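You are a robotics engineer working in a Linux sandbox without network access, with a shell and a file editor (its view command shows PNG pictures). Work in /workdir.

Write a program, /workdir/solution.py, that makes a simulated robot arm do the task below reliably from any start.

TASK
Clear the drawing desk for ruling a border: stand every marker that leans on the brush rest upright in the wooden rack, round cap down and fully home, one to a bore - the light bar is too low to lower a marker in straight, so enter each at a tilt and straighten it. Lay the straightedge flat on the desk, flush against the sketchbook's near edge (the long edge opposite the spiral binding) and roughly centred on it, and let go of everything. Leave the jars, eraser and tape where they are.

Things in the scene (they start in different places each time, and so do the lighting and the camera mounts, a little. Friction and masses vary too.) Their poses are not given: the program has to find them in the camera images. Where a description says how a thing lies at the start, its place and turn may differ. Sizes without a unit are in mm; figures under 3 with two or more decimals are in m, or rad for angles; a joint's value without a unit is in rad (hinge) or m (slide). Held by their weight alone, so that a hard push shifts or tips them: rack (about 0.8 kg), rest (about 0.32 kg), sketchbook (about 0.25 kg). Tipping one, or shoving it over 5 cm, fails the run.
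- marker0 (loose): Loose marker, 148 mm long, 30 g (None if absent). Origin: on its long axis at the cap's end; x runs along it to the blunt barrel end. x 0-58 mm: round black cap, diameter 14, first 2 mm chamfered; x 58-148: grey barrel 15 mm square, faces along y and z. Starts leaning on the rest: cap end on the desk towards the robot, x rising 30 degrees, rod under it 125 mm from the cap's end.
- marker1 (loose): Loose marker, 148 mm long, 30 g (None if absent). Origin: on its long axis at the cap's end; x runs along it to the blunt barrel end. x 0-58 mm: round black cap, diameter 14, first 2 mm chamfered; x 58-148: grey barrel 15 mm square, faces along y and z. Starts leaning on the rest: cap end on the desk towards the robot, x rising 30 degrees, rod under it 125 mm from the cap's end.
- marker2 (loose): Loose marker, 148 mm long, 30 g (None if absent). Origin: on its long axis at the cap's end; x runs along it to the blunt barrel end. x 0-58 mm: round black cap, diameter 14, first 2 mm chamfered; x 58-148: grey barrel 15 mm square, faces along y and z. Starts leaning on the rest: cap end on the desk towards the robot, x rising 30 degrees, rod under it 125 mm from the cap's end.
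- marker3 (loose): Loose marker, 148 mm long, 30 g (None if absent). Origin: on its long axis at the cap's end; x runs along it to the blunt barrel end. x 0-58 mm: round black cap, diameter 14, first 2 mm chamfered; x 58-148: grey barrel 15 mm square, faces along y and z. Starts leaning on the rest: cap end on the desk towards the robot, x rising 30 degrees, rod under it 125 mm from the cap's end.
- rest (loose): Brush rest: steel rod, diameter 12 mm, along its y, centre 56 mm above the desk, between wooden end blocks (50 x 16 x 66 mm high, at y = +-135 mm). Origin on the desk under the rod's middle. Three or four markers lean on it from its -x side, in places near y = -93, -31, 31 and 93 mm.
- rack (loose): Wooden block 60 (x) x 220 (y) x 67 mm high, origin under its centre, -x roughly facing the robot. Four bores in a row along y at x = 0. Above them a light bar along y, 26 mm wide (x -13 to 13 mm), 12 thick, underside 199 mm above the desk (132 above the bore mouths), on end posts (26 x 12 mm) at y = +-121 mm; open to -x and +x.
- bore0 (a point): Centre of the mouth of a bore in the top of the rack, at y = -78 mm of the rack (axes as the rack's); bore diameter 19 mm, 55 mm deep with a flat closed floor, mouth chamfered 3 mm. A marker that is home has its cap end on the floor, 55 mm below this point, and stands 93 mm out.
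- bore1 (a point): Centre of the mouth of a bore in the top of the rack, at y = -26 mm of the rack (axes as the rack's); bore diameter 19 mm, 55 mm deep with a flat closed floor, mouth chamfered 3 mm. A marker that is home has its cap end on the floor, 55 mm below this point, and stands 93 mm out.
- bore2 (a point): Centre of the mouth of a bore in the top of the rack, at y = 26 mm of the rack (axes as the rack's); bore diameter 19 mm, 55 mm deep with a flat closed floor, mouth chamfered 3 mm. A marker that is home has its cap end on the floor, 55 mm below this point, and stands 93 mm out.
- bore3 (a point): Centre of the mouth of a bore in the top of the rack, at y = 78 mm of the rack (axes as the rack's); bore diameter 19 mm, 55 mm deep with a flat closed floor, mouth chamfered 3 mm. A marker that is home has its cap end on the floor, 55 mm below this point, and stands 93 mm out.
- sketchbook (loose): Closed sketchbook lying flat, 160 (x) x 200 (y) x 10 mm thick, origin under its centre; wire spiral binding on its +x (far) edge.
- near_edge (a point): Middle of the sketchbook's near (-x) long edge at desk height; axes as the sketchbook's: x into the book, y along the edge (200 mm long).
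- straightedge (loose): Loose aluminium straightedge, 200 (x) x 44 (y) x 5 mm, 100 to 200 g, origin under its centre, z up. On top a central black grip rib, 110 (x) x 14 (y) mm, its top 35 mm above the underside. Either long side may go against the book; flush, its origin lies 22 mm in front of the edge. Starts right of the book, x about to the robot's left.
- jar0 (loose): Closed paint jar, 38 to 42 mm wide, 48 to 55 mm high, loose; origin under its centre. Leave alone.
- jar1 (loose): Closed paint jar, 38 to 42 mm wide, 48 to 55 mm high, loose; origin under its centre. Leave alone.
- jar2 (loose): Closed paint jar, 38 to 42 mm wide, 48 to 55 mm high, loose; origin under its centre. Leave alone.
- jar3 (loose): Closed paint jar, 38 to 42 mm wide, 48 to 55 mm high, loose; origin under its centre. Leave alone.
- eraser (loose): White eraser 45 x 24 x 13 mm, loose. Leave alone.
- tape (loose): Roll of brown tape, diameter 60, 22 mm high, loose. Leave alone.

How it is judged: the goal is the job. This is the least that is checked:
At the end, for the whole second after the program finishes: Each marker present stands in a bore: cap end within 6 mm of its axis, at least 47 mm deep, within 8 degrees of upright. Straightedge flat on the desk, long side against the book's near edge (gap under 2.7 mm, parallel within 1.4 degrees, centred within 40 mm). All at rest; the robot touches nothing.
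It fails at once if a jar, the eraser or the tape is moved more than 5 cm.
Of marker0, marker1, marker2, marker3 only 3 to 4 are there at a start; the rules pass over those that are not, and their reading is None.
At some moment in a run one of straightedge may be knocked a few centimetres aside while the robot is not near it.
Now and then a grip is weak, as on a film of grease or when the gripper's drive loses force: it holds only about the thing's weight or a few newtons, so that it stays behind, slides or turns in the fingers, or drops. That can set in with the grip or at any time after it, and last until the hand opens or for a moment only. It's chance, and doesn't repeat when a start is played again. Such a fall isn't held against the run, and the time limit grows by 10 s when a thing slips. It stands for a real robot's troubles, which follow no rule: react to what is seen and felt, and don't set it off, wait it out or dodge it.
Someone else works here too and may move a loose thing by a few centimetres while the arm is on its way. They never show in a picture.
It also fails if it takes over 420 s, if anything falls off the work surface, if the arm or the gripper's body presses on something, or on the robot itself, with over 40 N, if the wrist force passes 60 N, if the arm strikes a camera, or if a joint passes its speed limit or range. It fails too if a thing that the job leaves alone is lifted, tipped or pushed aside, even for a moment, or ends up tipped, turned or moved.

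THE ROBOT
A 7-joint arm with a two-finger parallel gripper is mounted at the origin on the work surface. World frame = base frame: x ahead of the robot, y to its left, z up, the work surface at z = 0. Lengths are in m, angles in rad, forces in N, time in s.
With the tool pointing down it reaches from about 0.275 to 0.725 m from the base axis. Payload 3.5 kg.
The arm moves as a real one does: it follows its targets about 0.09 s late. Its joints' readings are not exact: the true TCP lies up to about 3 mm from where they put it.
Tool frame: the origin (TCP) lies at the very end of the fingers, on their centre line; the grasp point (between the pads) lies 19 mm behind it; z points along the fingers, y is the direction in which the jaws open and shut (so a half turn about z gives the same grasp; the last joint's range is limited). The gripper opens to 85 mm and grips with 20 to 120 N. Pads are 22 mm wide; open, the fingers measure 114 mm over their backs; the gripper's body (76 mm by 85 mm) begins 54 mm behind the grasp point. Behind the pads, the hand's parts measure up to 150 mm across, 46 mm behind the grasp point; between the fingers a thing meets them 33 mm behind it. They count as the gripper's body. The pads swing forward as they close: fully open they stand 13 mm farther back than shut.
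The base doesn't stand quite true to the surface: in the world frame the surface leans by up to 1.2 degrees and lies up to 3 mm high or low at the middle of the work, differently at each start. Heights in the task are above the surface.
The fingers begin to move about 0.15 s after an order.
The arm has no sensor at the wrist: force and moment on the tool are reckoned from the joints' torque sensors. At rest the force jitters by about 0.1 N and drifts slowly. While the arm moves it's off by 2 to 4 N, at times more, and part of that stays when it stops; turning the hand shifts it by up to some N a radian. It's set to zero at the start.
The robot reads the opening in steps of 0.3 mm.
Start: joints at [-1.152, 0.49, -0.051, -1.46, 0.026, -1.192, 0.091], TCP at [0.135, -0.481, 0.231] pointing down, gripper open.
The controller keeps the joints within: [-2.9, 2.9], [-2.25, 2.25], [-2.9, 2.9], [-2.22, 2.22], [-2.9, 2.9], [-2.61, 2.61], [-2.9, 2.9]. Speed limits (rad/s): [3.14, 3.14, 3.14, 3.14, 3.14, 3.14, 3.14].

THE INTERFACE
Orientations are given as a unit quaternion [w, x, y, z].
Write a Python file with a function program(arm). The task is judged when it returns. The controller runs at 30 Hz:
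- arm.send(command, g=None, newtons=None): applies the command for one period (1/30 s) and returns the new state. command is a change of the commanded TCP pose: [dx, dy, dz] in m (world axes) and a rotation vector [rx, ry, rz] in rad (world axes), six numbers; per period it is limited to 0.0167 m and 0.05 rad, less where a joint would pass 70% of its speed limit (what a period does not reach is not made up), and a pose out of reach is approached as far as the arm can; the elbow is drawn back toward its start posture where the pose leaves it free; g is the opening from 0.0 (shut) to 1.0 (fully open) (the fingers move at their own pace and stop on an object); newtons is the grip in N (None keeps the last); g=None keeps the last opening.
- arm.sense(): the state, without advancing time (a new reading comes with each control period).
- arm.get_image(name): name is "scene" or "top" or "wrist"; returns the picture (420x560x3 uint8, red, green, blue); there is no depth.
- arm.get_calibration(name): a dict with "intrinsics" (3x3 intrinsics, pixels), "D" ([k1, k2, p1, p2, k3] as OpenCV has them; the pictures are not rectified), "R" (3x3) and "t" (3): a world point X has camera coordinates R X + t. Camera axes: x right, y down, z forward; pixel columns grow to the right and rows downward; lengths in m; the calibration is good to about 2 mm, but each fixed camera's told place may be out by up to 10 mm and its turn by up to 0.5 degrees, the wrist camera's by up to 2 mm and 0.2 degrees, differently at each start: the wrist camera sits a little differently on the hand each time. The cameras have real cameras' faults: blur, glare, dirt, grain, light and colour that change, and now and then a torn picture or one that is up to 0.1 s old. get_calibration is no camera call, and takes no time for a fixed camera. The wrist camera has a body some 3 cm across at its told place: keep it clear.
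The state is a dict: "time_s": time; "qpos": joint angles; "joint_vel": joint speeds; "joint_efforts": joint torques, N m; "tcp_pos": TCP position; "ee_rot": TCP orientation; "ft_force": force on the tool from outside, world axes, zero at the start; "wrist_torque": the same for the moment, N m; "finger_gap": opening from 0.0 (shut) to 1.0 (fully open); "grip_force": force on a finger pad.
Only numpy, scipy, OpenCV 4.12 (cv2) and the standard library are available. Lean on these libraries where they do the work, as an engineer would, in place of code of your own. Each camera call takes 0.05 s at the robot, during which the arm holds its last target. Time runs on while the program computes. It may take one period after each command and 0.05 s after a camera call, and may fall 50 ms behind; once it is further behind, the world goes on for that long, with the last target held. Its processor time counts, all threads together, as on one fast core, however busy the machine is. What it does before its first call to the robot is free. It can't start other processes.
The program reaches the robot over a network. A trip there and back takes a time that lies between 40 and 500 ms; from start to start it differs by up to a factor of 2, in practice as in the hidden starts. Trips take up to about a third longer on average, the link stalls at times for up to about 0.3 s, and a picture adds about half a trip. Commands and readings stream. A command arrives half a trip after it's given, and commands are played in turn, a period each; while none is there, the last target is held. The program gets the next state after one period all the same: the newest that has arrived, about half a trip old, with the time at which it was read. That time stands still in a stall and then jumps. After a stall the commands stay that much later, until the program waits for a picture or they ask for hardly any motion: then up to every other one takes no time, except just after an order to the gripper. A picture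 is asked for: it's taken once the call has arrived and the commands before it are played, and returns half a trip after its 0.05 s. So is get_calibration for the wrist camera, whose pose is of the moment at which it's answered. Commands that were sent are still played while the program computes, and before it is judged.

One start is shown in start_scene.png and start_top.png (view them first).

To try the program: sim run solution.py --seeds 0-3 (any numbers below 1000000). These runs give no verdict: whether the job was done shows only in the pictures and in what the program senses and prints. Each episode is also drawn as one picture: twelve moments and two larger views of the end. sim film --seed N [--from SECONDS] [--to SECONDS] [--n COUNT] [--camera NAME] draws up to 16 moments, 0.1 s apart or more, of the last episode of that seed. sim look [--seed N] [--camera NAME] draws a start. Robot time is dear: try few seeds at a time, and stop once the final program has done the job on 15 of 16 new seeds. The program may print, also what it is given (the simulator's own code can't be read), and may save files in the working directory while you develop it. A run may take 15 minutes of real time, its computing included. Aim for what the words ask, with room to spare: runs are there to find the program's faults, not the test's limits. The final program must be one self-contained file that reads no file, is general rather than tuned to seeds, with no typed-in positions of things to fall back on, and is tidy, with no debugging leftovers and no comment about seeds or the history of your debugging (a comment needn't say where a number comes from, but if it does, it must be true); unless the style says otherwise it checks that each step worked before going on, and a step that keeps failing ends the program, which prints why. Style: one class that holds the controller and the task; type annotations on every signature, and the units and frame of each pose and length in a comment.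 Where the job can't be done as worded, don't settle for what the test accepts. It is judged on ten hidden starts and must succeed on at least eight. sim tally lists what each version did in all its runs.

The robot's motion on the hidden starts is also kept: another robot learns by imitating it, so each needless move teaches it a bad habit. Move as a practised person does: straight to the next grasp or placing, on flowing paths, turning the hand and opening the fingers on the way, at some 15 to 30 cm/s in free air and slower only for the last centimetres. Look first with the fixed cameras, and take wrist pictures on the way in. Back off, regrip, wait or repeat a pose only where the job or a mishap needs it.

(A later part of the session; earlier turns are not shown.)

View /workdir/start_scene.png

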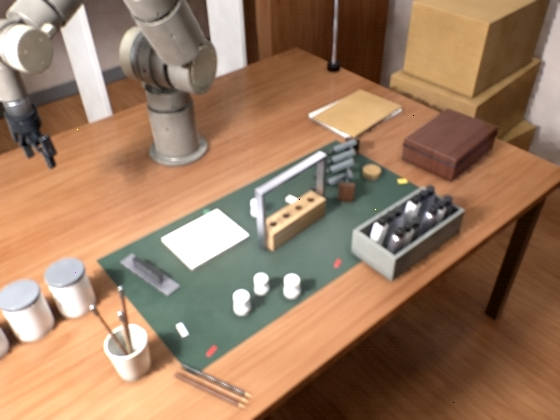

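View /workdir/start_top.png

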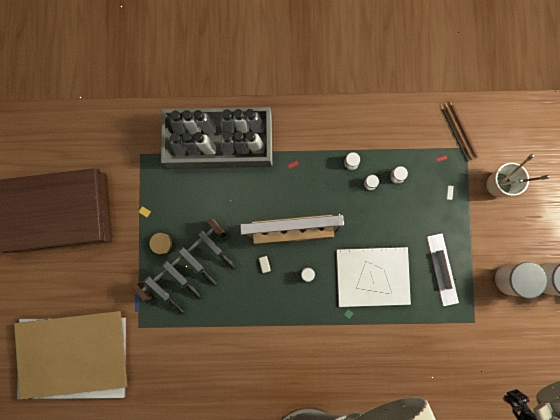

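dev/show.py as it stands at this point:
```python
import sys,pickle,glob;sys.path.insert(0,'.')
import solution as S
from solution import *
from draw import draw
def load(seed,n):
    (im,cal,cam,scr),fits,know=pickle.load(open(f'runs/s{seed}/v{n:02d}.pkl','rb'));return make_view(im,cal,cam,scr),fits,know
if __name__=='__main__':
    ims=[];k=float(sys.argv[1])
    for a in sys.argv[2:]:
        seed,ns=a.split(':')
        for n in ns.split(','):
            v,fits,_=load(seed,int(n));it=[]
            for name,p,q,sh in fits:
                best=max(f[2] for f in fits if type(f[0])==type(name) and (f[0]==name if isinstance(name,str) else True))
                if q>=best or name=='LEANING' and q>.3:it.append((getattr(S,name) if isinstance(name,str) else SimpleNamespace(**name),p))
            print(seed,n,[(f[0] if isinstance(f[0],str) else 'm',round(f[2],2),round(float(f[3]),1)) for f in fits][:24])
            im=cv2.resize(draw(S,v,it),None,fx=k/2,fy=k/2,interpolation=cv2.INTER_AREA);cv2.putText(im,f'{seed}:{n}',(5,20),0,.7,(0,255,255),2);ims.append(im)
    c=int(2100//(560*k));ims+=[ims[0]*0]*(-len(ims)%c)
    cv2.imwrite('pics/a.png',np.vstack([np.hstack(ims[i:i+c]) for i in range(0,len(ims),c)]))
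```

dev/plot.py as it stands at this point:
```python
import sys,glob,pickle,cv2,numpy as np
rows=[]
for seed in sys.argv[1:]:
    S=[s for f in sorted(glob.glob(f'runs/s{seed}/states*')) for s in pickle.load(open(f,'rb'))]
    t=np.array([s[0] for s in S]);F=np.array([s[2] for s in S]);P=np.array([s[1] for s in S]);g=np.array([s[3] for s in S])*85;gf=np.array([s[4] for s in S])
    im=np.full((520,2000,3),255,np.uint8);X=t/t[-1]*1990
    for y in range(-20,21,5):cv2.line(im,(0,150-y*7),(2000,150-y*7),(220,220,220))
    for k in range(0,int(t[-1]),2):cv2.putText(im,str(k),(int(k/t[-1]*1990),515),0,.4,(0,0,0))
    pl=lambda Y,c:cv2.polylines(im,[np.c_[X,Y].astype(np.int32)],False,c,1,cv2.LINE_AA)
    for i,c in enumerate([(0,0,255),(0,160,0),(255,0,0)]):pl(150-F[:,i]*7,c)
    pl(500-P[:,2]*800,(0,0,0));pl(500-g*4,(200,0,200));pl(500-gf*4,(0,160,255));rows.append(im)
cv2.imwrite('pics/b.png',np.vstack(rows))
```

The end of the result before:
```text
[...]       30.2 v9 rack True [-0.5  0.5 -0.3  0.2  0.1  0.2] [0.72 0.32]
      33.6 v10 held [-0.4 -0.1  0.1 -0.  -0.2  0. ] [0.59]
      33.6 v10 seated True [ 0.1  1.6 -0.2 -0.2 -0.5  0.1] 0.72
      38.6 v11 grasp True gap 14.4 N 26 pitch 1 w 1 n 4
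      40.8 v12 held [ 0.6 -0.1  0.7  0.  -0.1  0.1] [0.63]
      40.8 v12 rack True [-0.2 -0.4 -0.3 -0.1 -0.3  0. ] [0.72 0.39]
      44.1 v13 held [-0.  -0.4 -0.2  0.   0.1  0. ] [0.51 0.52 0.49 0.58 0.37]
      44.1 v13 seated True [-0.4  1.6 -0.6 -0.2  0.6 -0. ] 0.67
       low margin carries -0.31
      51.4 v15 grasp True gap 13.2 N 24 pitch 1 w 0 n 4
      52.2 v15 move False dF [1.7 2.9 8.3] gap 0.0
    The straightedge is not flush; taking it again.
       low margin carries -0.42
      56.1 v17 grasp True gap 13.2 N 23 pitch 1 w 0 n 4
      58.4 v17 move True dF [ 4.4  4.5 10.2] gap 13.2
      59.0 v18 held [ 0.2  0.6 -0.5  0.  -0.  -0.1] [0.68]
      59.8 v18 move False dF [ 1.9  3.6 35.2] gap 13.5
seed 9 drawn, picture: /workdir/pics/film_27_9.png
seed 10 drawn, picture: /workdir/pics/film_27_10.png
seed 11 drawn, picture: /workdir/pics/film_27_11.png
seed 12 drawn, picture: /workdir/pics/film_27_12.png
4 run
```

```bash
cd /workdir; python3 dev/show.py 0.93 9:3,4,6,7,8,13 10:5,6,7,10,11,12,13,19 11:14 12:18 | cut -c1-250; python3 dev/plot.py 10 11 12; sim film --seed 9 --from 10 --to 21 --n 12
```

View /workdir/pics/a.png

View /workdir/pics/b.png

```text
9 3 [('m', 0.73, 0.6), ('RACK', 0.76, 0.8), ('RACK', 0.47, 0.7)]
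9 4 [('RACK', 0.29, 0.2), ('m', -0.03, 0.6), ('m', 0.5, 0.7), ('m', 0.47, 0.7), ('m', 0.66, 0.7), ('m', 0.65, 0.7)]
9 6 [('m', 0.01, 0.6), ('m', 0.39, 0.9), ('m', 0.64, 0.7), ('m', 0.63, 0.7), ('m', 0.34, 0.8), ('RACK', 0.78, 0.9), ('RACK', 0.46, 0.8)]
9 7 [('RACK', 0.68, 0.3), ('m', 0.43, 0.8), ('m', 0.39, 0.9), ('m', 0.38, 0.9), ('m', 0.34, 0.1), ('m', 0.3, 0.1)]
9 8 [('m', 0.48, 0.7), ('m', 0.54, 0.7), ('m', 0.35, 1.0), ('m', 0.34, 0.9), ('m', 0.37, 0.2), ('RACK', 0.07, 0.5), ('RACK', 0.04, 1.0)]
9 13 [('m', 0.48, 0.6), ('m', 0.59, 0.6), ('m', 0.55, 0.6), ('m', 0.52, 0.6), ('m', 0.38, 0.6), ('RACK', 0.01, 0.8), ('RACK', -0.04, 0.7)]
10 5 [('REST', 0.58, 0.8), ('REST', 0.32, 0.8), ('LEANING', -0.03, 1.0), ('LEANING', -0.06, 1.0), ('LEANING', 0.7, 1.0), ('LEANING', 0.69, 1.0)]
10 6 [('m', 0.42, 0.6), ('m', 0.62, 0.7), ('m', 0.46, 0.7), ('m', 0.65, 0.6), ('m', 0.62, 0.7), ('RACK', 0.73, 0.9), ('RACK', 0.47, 0.8)]
10 7 [('RACK', 0.62, 0.3), ('m', 0.65, 0.6)]
10 10 [('REST', 0.41, 0.6), ('REST', 0.42, 0.5), ('LEANING', 0.03, 0.2), ('LEANING', -0.06, 0.9), ('LEANING', -0.03, 0.9), ('LEANING', 0.07, 1.0)]
10 11 [('REST', 0.53, 0.5), ('REST', 0.51, 0.6), ('LEANING', 0.03, 0.2), ('LEANING', 0.03, 0.5), ('LEANING', -0.01, 0.9), ('LEANING', 0.15, 1.0), ('m', 0.3, 1.0), ('m', 0.34, 1.0), ('m', 0.82, 1.0), ('m', 0.32, 1.0), ('m', 0.28, 1.0), ('m', 0.3, 1.0)
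10 12 [('REST', 0.57, 1.0), ('REST', 0.28, 1.0), ('LEANING', -0.07, 1.0), ('LEANING', -0.1, 1.0), ('LEANING', -0.07, 1.0), ('LEANING', 0.63, 1.0)]
10 13 [('REST', 0.27, 0.6), ('REST', 0.22, 0.5)]
10 19 [('m', 0.9, 0.6), ('BOOK', 0.91, 0.5), ('BOOK', 0.47, 0.5)]
11 14 [('m', 0.64, 0.6), ('BOOK', 0.96, 0.4), ('BOOK', 0.34, 0.3)]
12 18 [('m', 0.68, 0.6), ('BOOK', 0.86, 0.5), ('BOOK', 0.45, 0.4)]
picture: /workdir/pics/part_0_9.png
```

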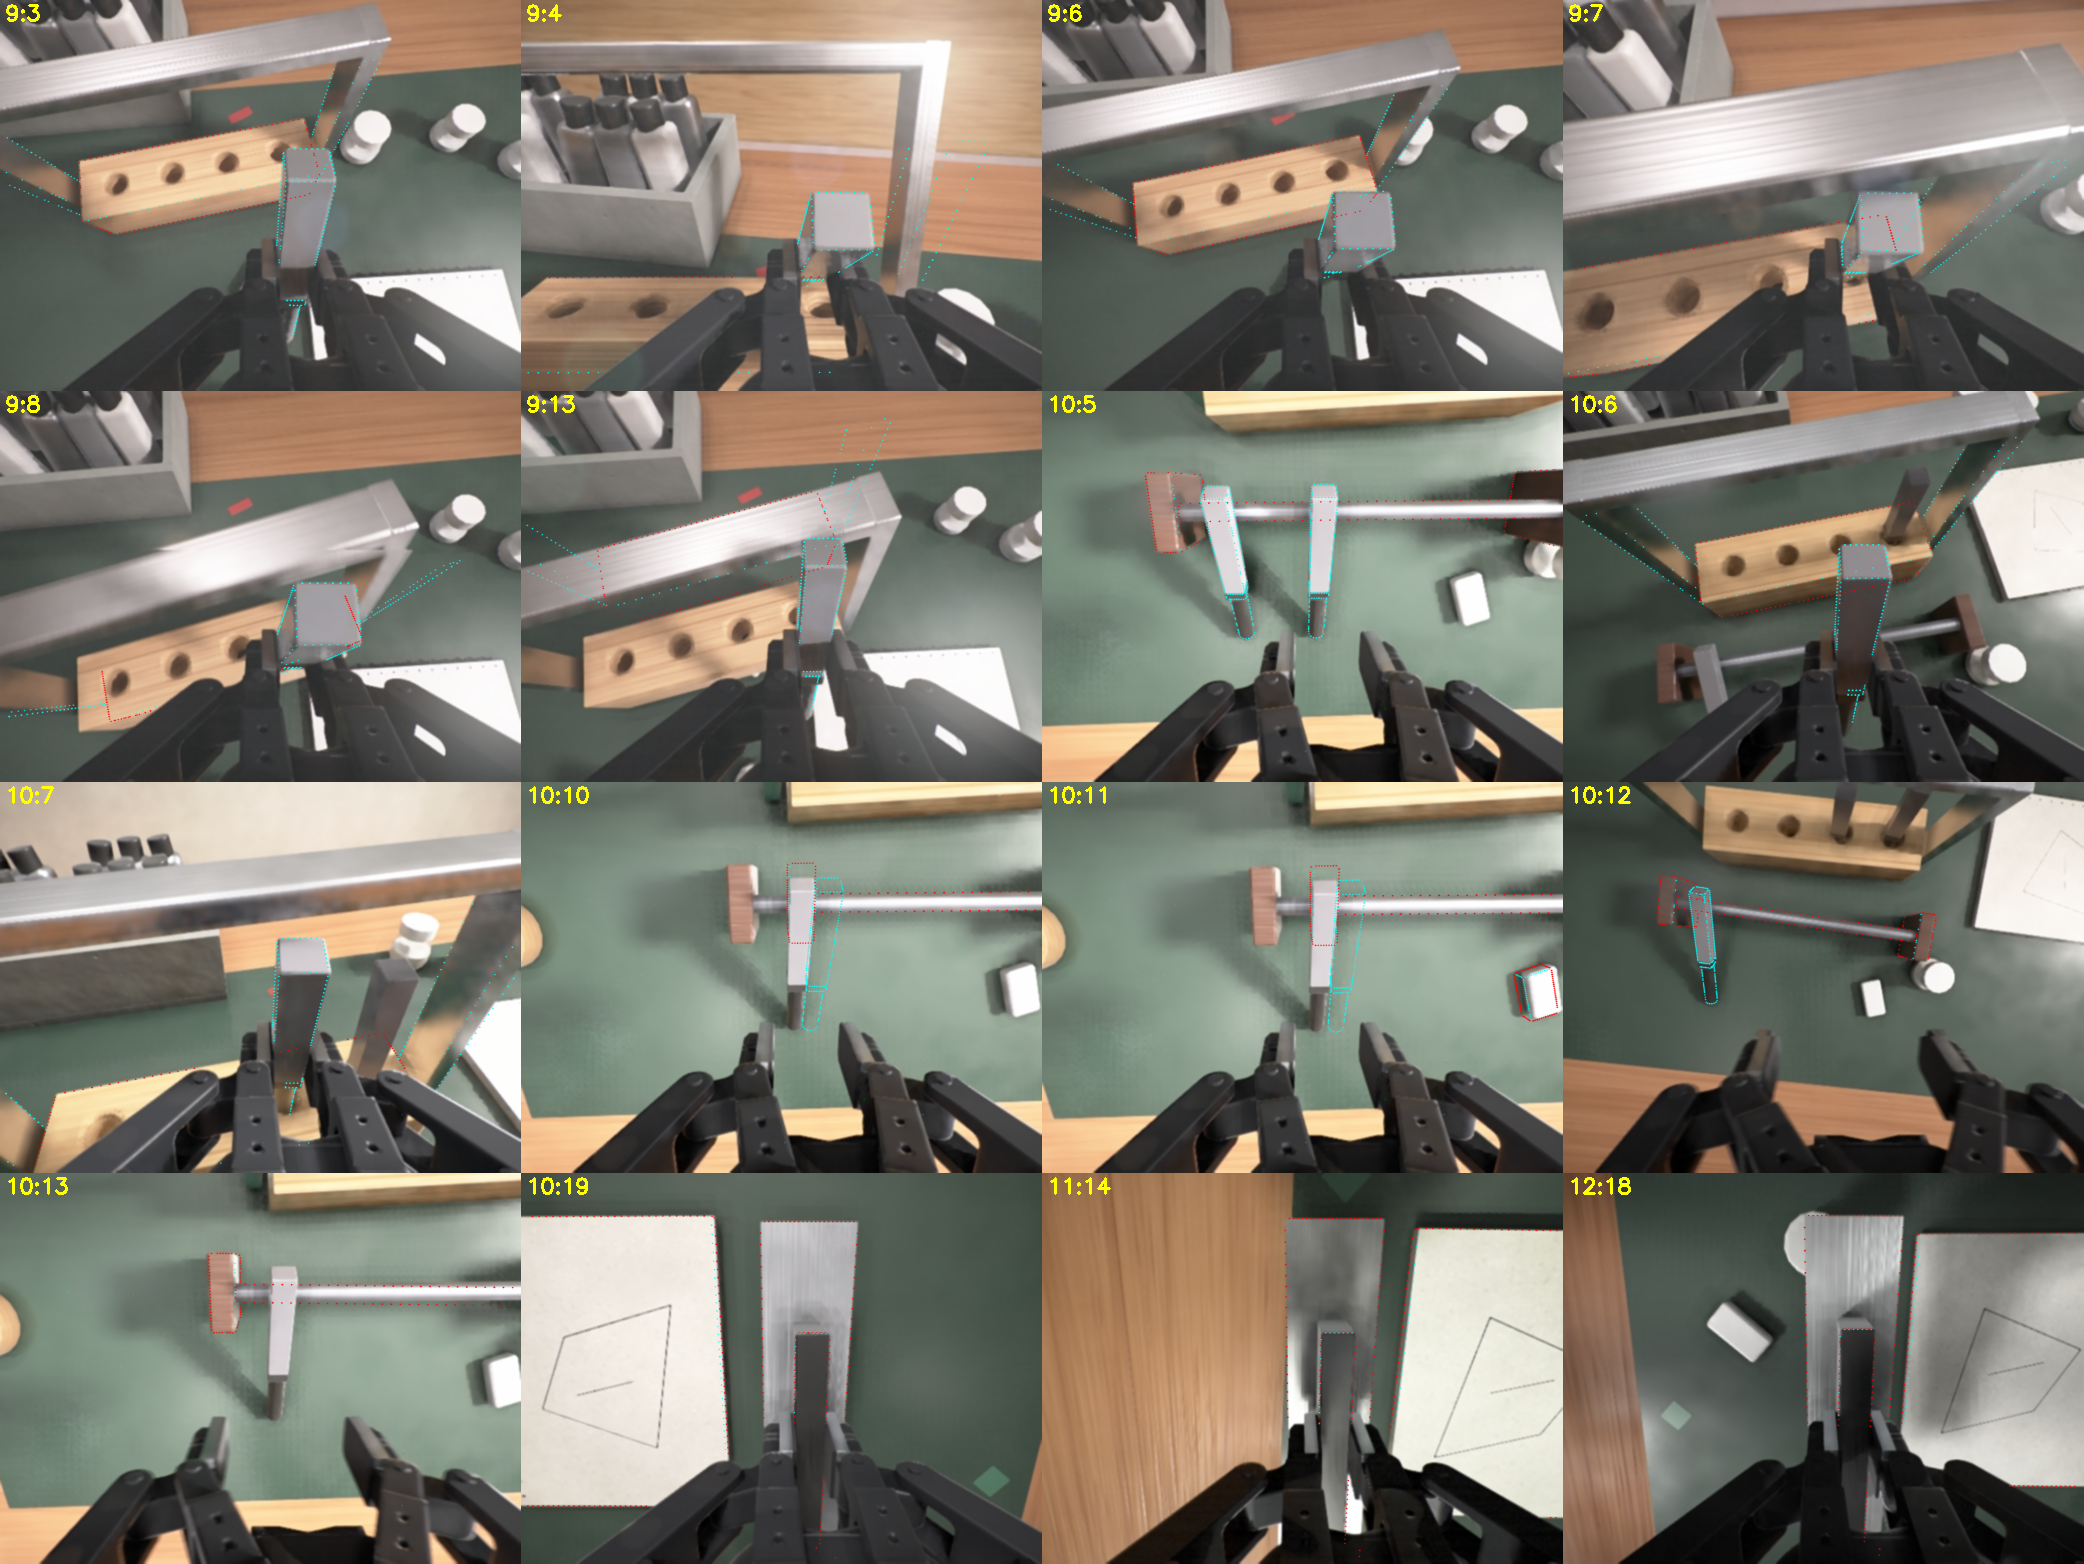

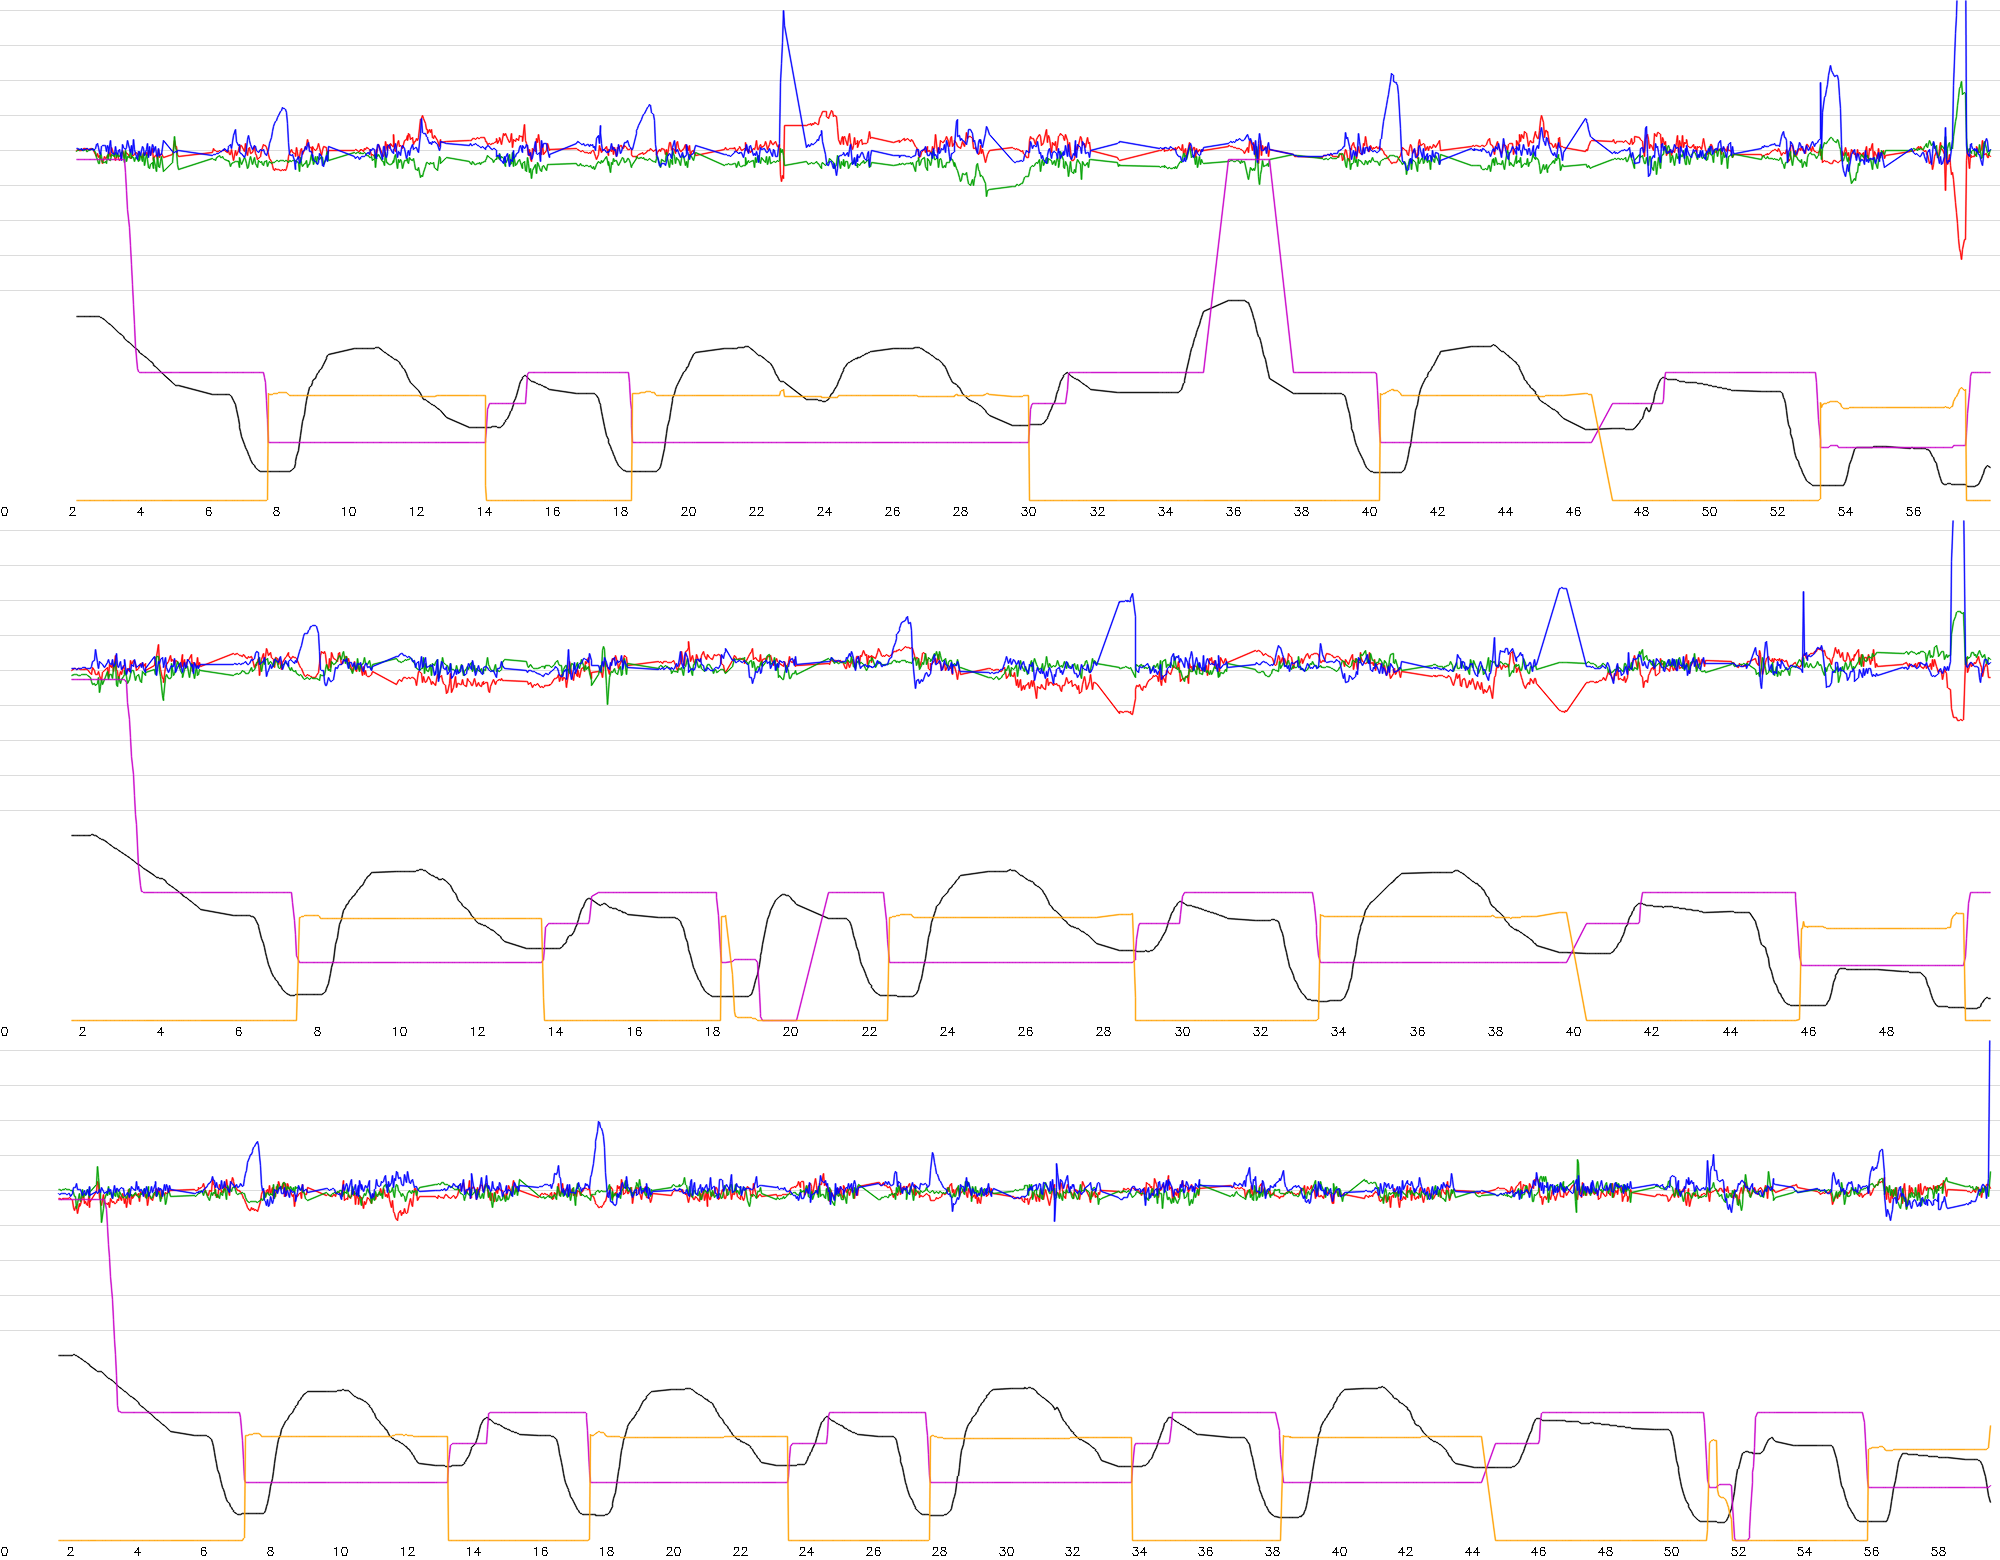

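```bash
cd /workdir; cat > dev/t7.py <<'E'
from show import *
np.set_printoptions(precision=3,suppress=True,linewidth=200)
_,_,k=load(9,4);rack=k['rack']
for n in (3,6):
  for s in pickle.load(open(f'runs/s9/states{n:02d}.pkl','rb'))[::3]:
    p=apply(inv(rack),s[1]);print(round(s[0],2),p,np.linalg.norm(p).round(3),s[2].round(1))
for seed,n in((10,19),(11,14),(12,18)):
    v,f,k=load(seed,n);b=max([x for x in f if x[0]=='BOOK'],key=lambda x:x[2])[1];D=DeskClearer.__new__(DeskClearer);vars(D).update(k)
    print(seed,to_twist(inv(D.on_desk(b))@b)/np.repeat([MM,DEG],3),to_twist(inv(D.on_desk(k['rule']))@k['rule'])/np.repeat([MM,DEG],3),np.linalg.solve(D.desk_matrix,D.desk_vector)*1e3)
    S_=[s for f in sorted(glob.glob(f'runs/s{seed}/states{n}*')) for s in pickle.load(open(f,'rb'))]
    print([(round(float(apply(inv(D.on_desk(b)),s[1])[2]*1e3-16),1),round(float(s[2][2]))) for s in S_[15:60:2]])
E
python3 dev/t7.py
```

View /workdir/pics/part_0_9.png

```text
10.56 [-0.108 -0.052  0.185] 0.22 [-1.5  1.9 -1.1]
10.68 [-0.108 -0.052  0.184] 0.22 [-1.6  1.8 -1.1]
10.78 [-0.108 -0.052  0.184] 0.22 [-1.7  1.8 -0.9]
10.88 [-0.108 -0.052  0.184] 0.22 [-1.6  2.  -0.9]
10.97 [-0.108 -0.052  0.184] 0.22 [-1.6  2.2 -0.6]
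11.06 [-0.106 -0.052  0.185] 0.219 [-2.6  1.4 -1.4]
11.18 [-0.097 -0.052  0.186] 0.216 [-2.7  1.8  0.1]
11.27 [-0.089 -0.054  0.185] 0.212 [-3.3  3.4  0.4]
11.38 [-0.077 -0.058  0.181] 0.205 [-2.5  0.6  0.6]
11.47 [-0.065 -0.061  0.178] 0.199 [-2.8  0.9 -0.6]
11.57 [-0.053 -0.064  0.176] 0.195 [-2.9  1.9 -0.7]
11.68 [-0.04  -0.068  0.173] 0.191 [-3.2  1.9 -1.5]
11.73 [-0.034 -0.07   0.172] 0.189 [-3.3  1.9 -1.4]
11.88 [-0.018 -0.075  0.165] 0.182 [-3.9  1.4  0.9]
11.97 [-0.011 -0.078  0.158] 0.176 [-3.7  1.1 -1. ]
12.03 [-0.008 -0.079  0.152] 0.172 [-4.   1.1 -0.6]
12.12 [-0.006 -0.079  0.146] 0.166 [-4.   2.   0.1]
12.28 [-0.002 -0.078  0.142] 0.162 [-5.6  2.1 15.6]
12.37 [ 0.    -0.078  0.142] 0.162 [-5.5  2.4 23. ]
16.7 [-0.108 -0.051  0.185] 0.22 [-2.3  1.3 -1.1]
16.78 [-0.108 -0.051  0.185] 0.22 [-2.5  1.3 -0.8]
16.91 [-0.108 -0.051  0.185] 0.22 [-2.4  1.2 -1. ]
16.99 [-0.108 -0.051  0.185] 0.22 [-2.4  1.1 -0.9]
17.09 [-0.108 -0.051  0.185] 0.22 [-2.6  1.  -0.9]
17.19 [-0.107 -0.051  0.184] 0.219 [-3.4  2.3 -1.5]
17.32 [-0.095 -0.055  0.184] 0.214 [-1.4  0.4 -0.2]
17.41 [-0.084 -0.06   0.178] 0.205 [-3.4  2.6  0.2]
17.49 [-0.067 -0.068  0.17 ] 0.195 [-2.4  1.2  0.6]
17.58 [-0.05  -0.077  0.159] 0.183 [-1.7  0.9  0.3]
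17.71 [-0.037 -0.085  0.143] 0.17 [-1.7  1.8 -0.6]
17.81 [-0.034 -0.087  0.133] 0.162 [-2.5  1.9 -0.8]
17.91 [-0.033 -0.087  0.128] 0.158 [-7.9  1.5 12.6]
17.97 [-0.031 -0.087  0.127] 0.157 [-7.3  1.9 19.1]
10 [ 0.003 -0.003 -0.713  0.024  0.137 -0.002] [-0.002  0.002  0.502 -0.    -0.    -0.001] [-3.45   4.495  4.223]
[(46.1, -2), (45.2, 0), (38.8, -2), (35.6, 1), (27.6, 0), (18.5, -1), (9.1, -1), (3.6, -2), (2.2, 3), (2.7, -2), (2.8, -2), (2.5, 0), (2.1, 9), (2.0, 19), (2.0, 28), (2.0, 35), (1.8, 34), (1.8, 32), (-0.1, -1), (-0.5, 1), (-0.5, 1), (-0.7, 0), (0.1, 0)]
11 [-0.001  0.001 -0.117 -0.001 -0.232 -0.005] [ 0.009 -0.012  1.401  0.     0.    -0.003] [ 7.475 -7.359 -6.667]
[(45.2, 1), (38.9, 1), (30.7, 1), (20.8, 0), (12.8, -1), (7.6, -1), (3.4, -1), (3.1, 0), (2.9, 0), (2.8, 1), (2.3, 1), (1.3, 1), (1.1, 23), (1.0, 28), (1.0, 27), (1.0, 26), (1.0, 26), (0.2, 0), (-0.0, 1), (-0.2, 1), (-0.0, 1), (0.6, 1), (2.0, -1)]
12 [ 0.008 -0.003  0.499 -0.035 -0.039 -0.006] [ 0.047 -0.025  3.046 -0.    -0.    -0.006] [16.344 -5.938 -5.901]
[(77.1, 0), (69.9, 1), (60.7, 0), (36.5, 2)]
```

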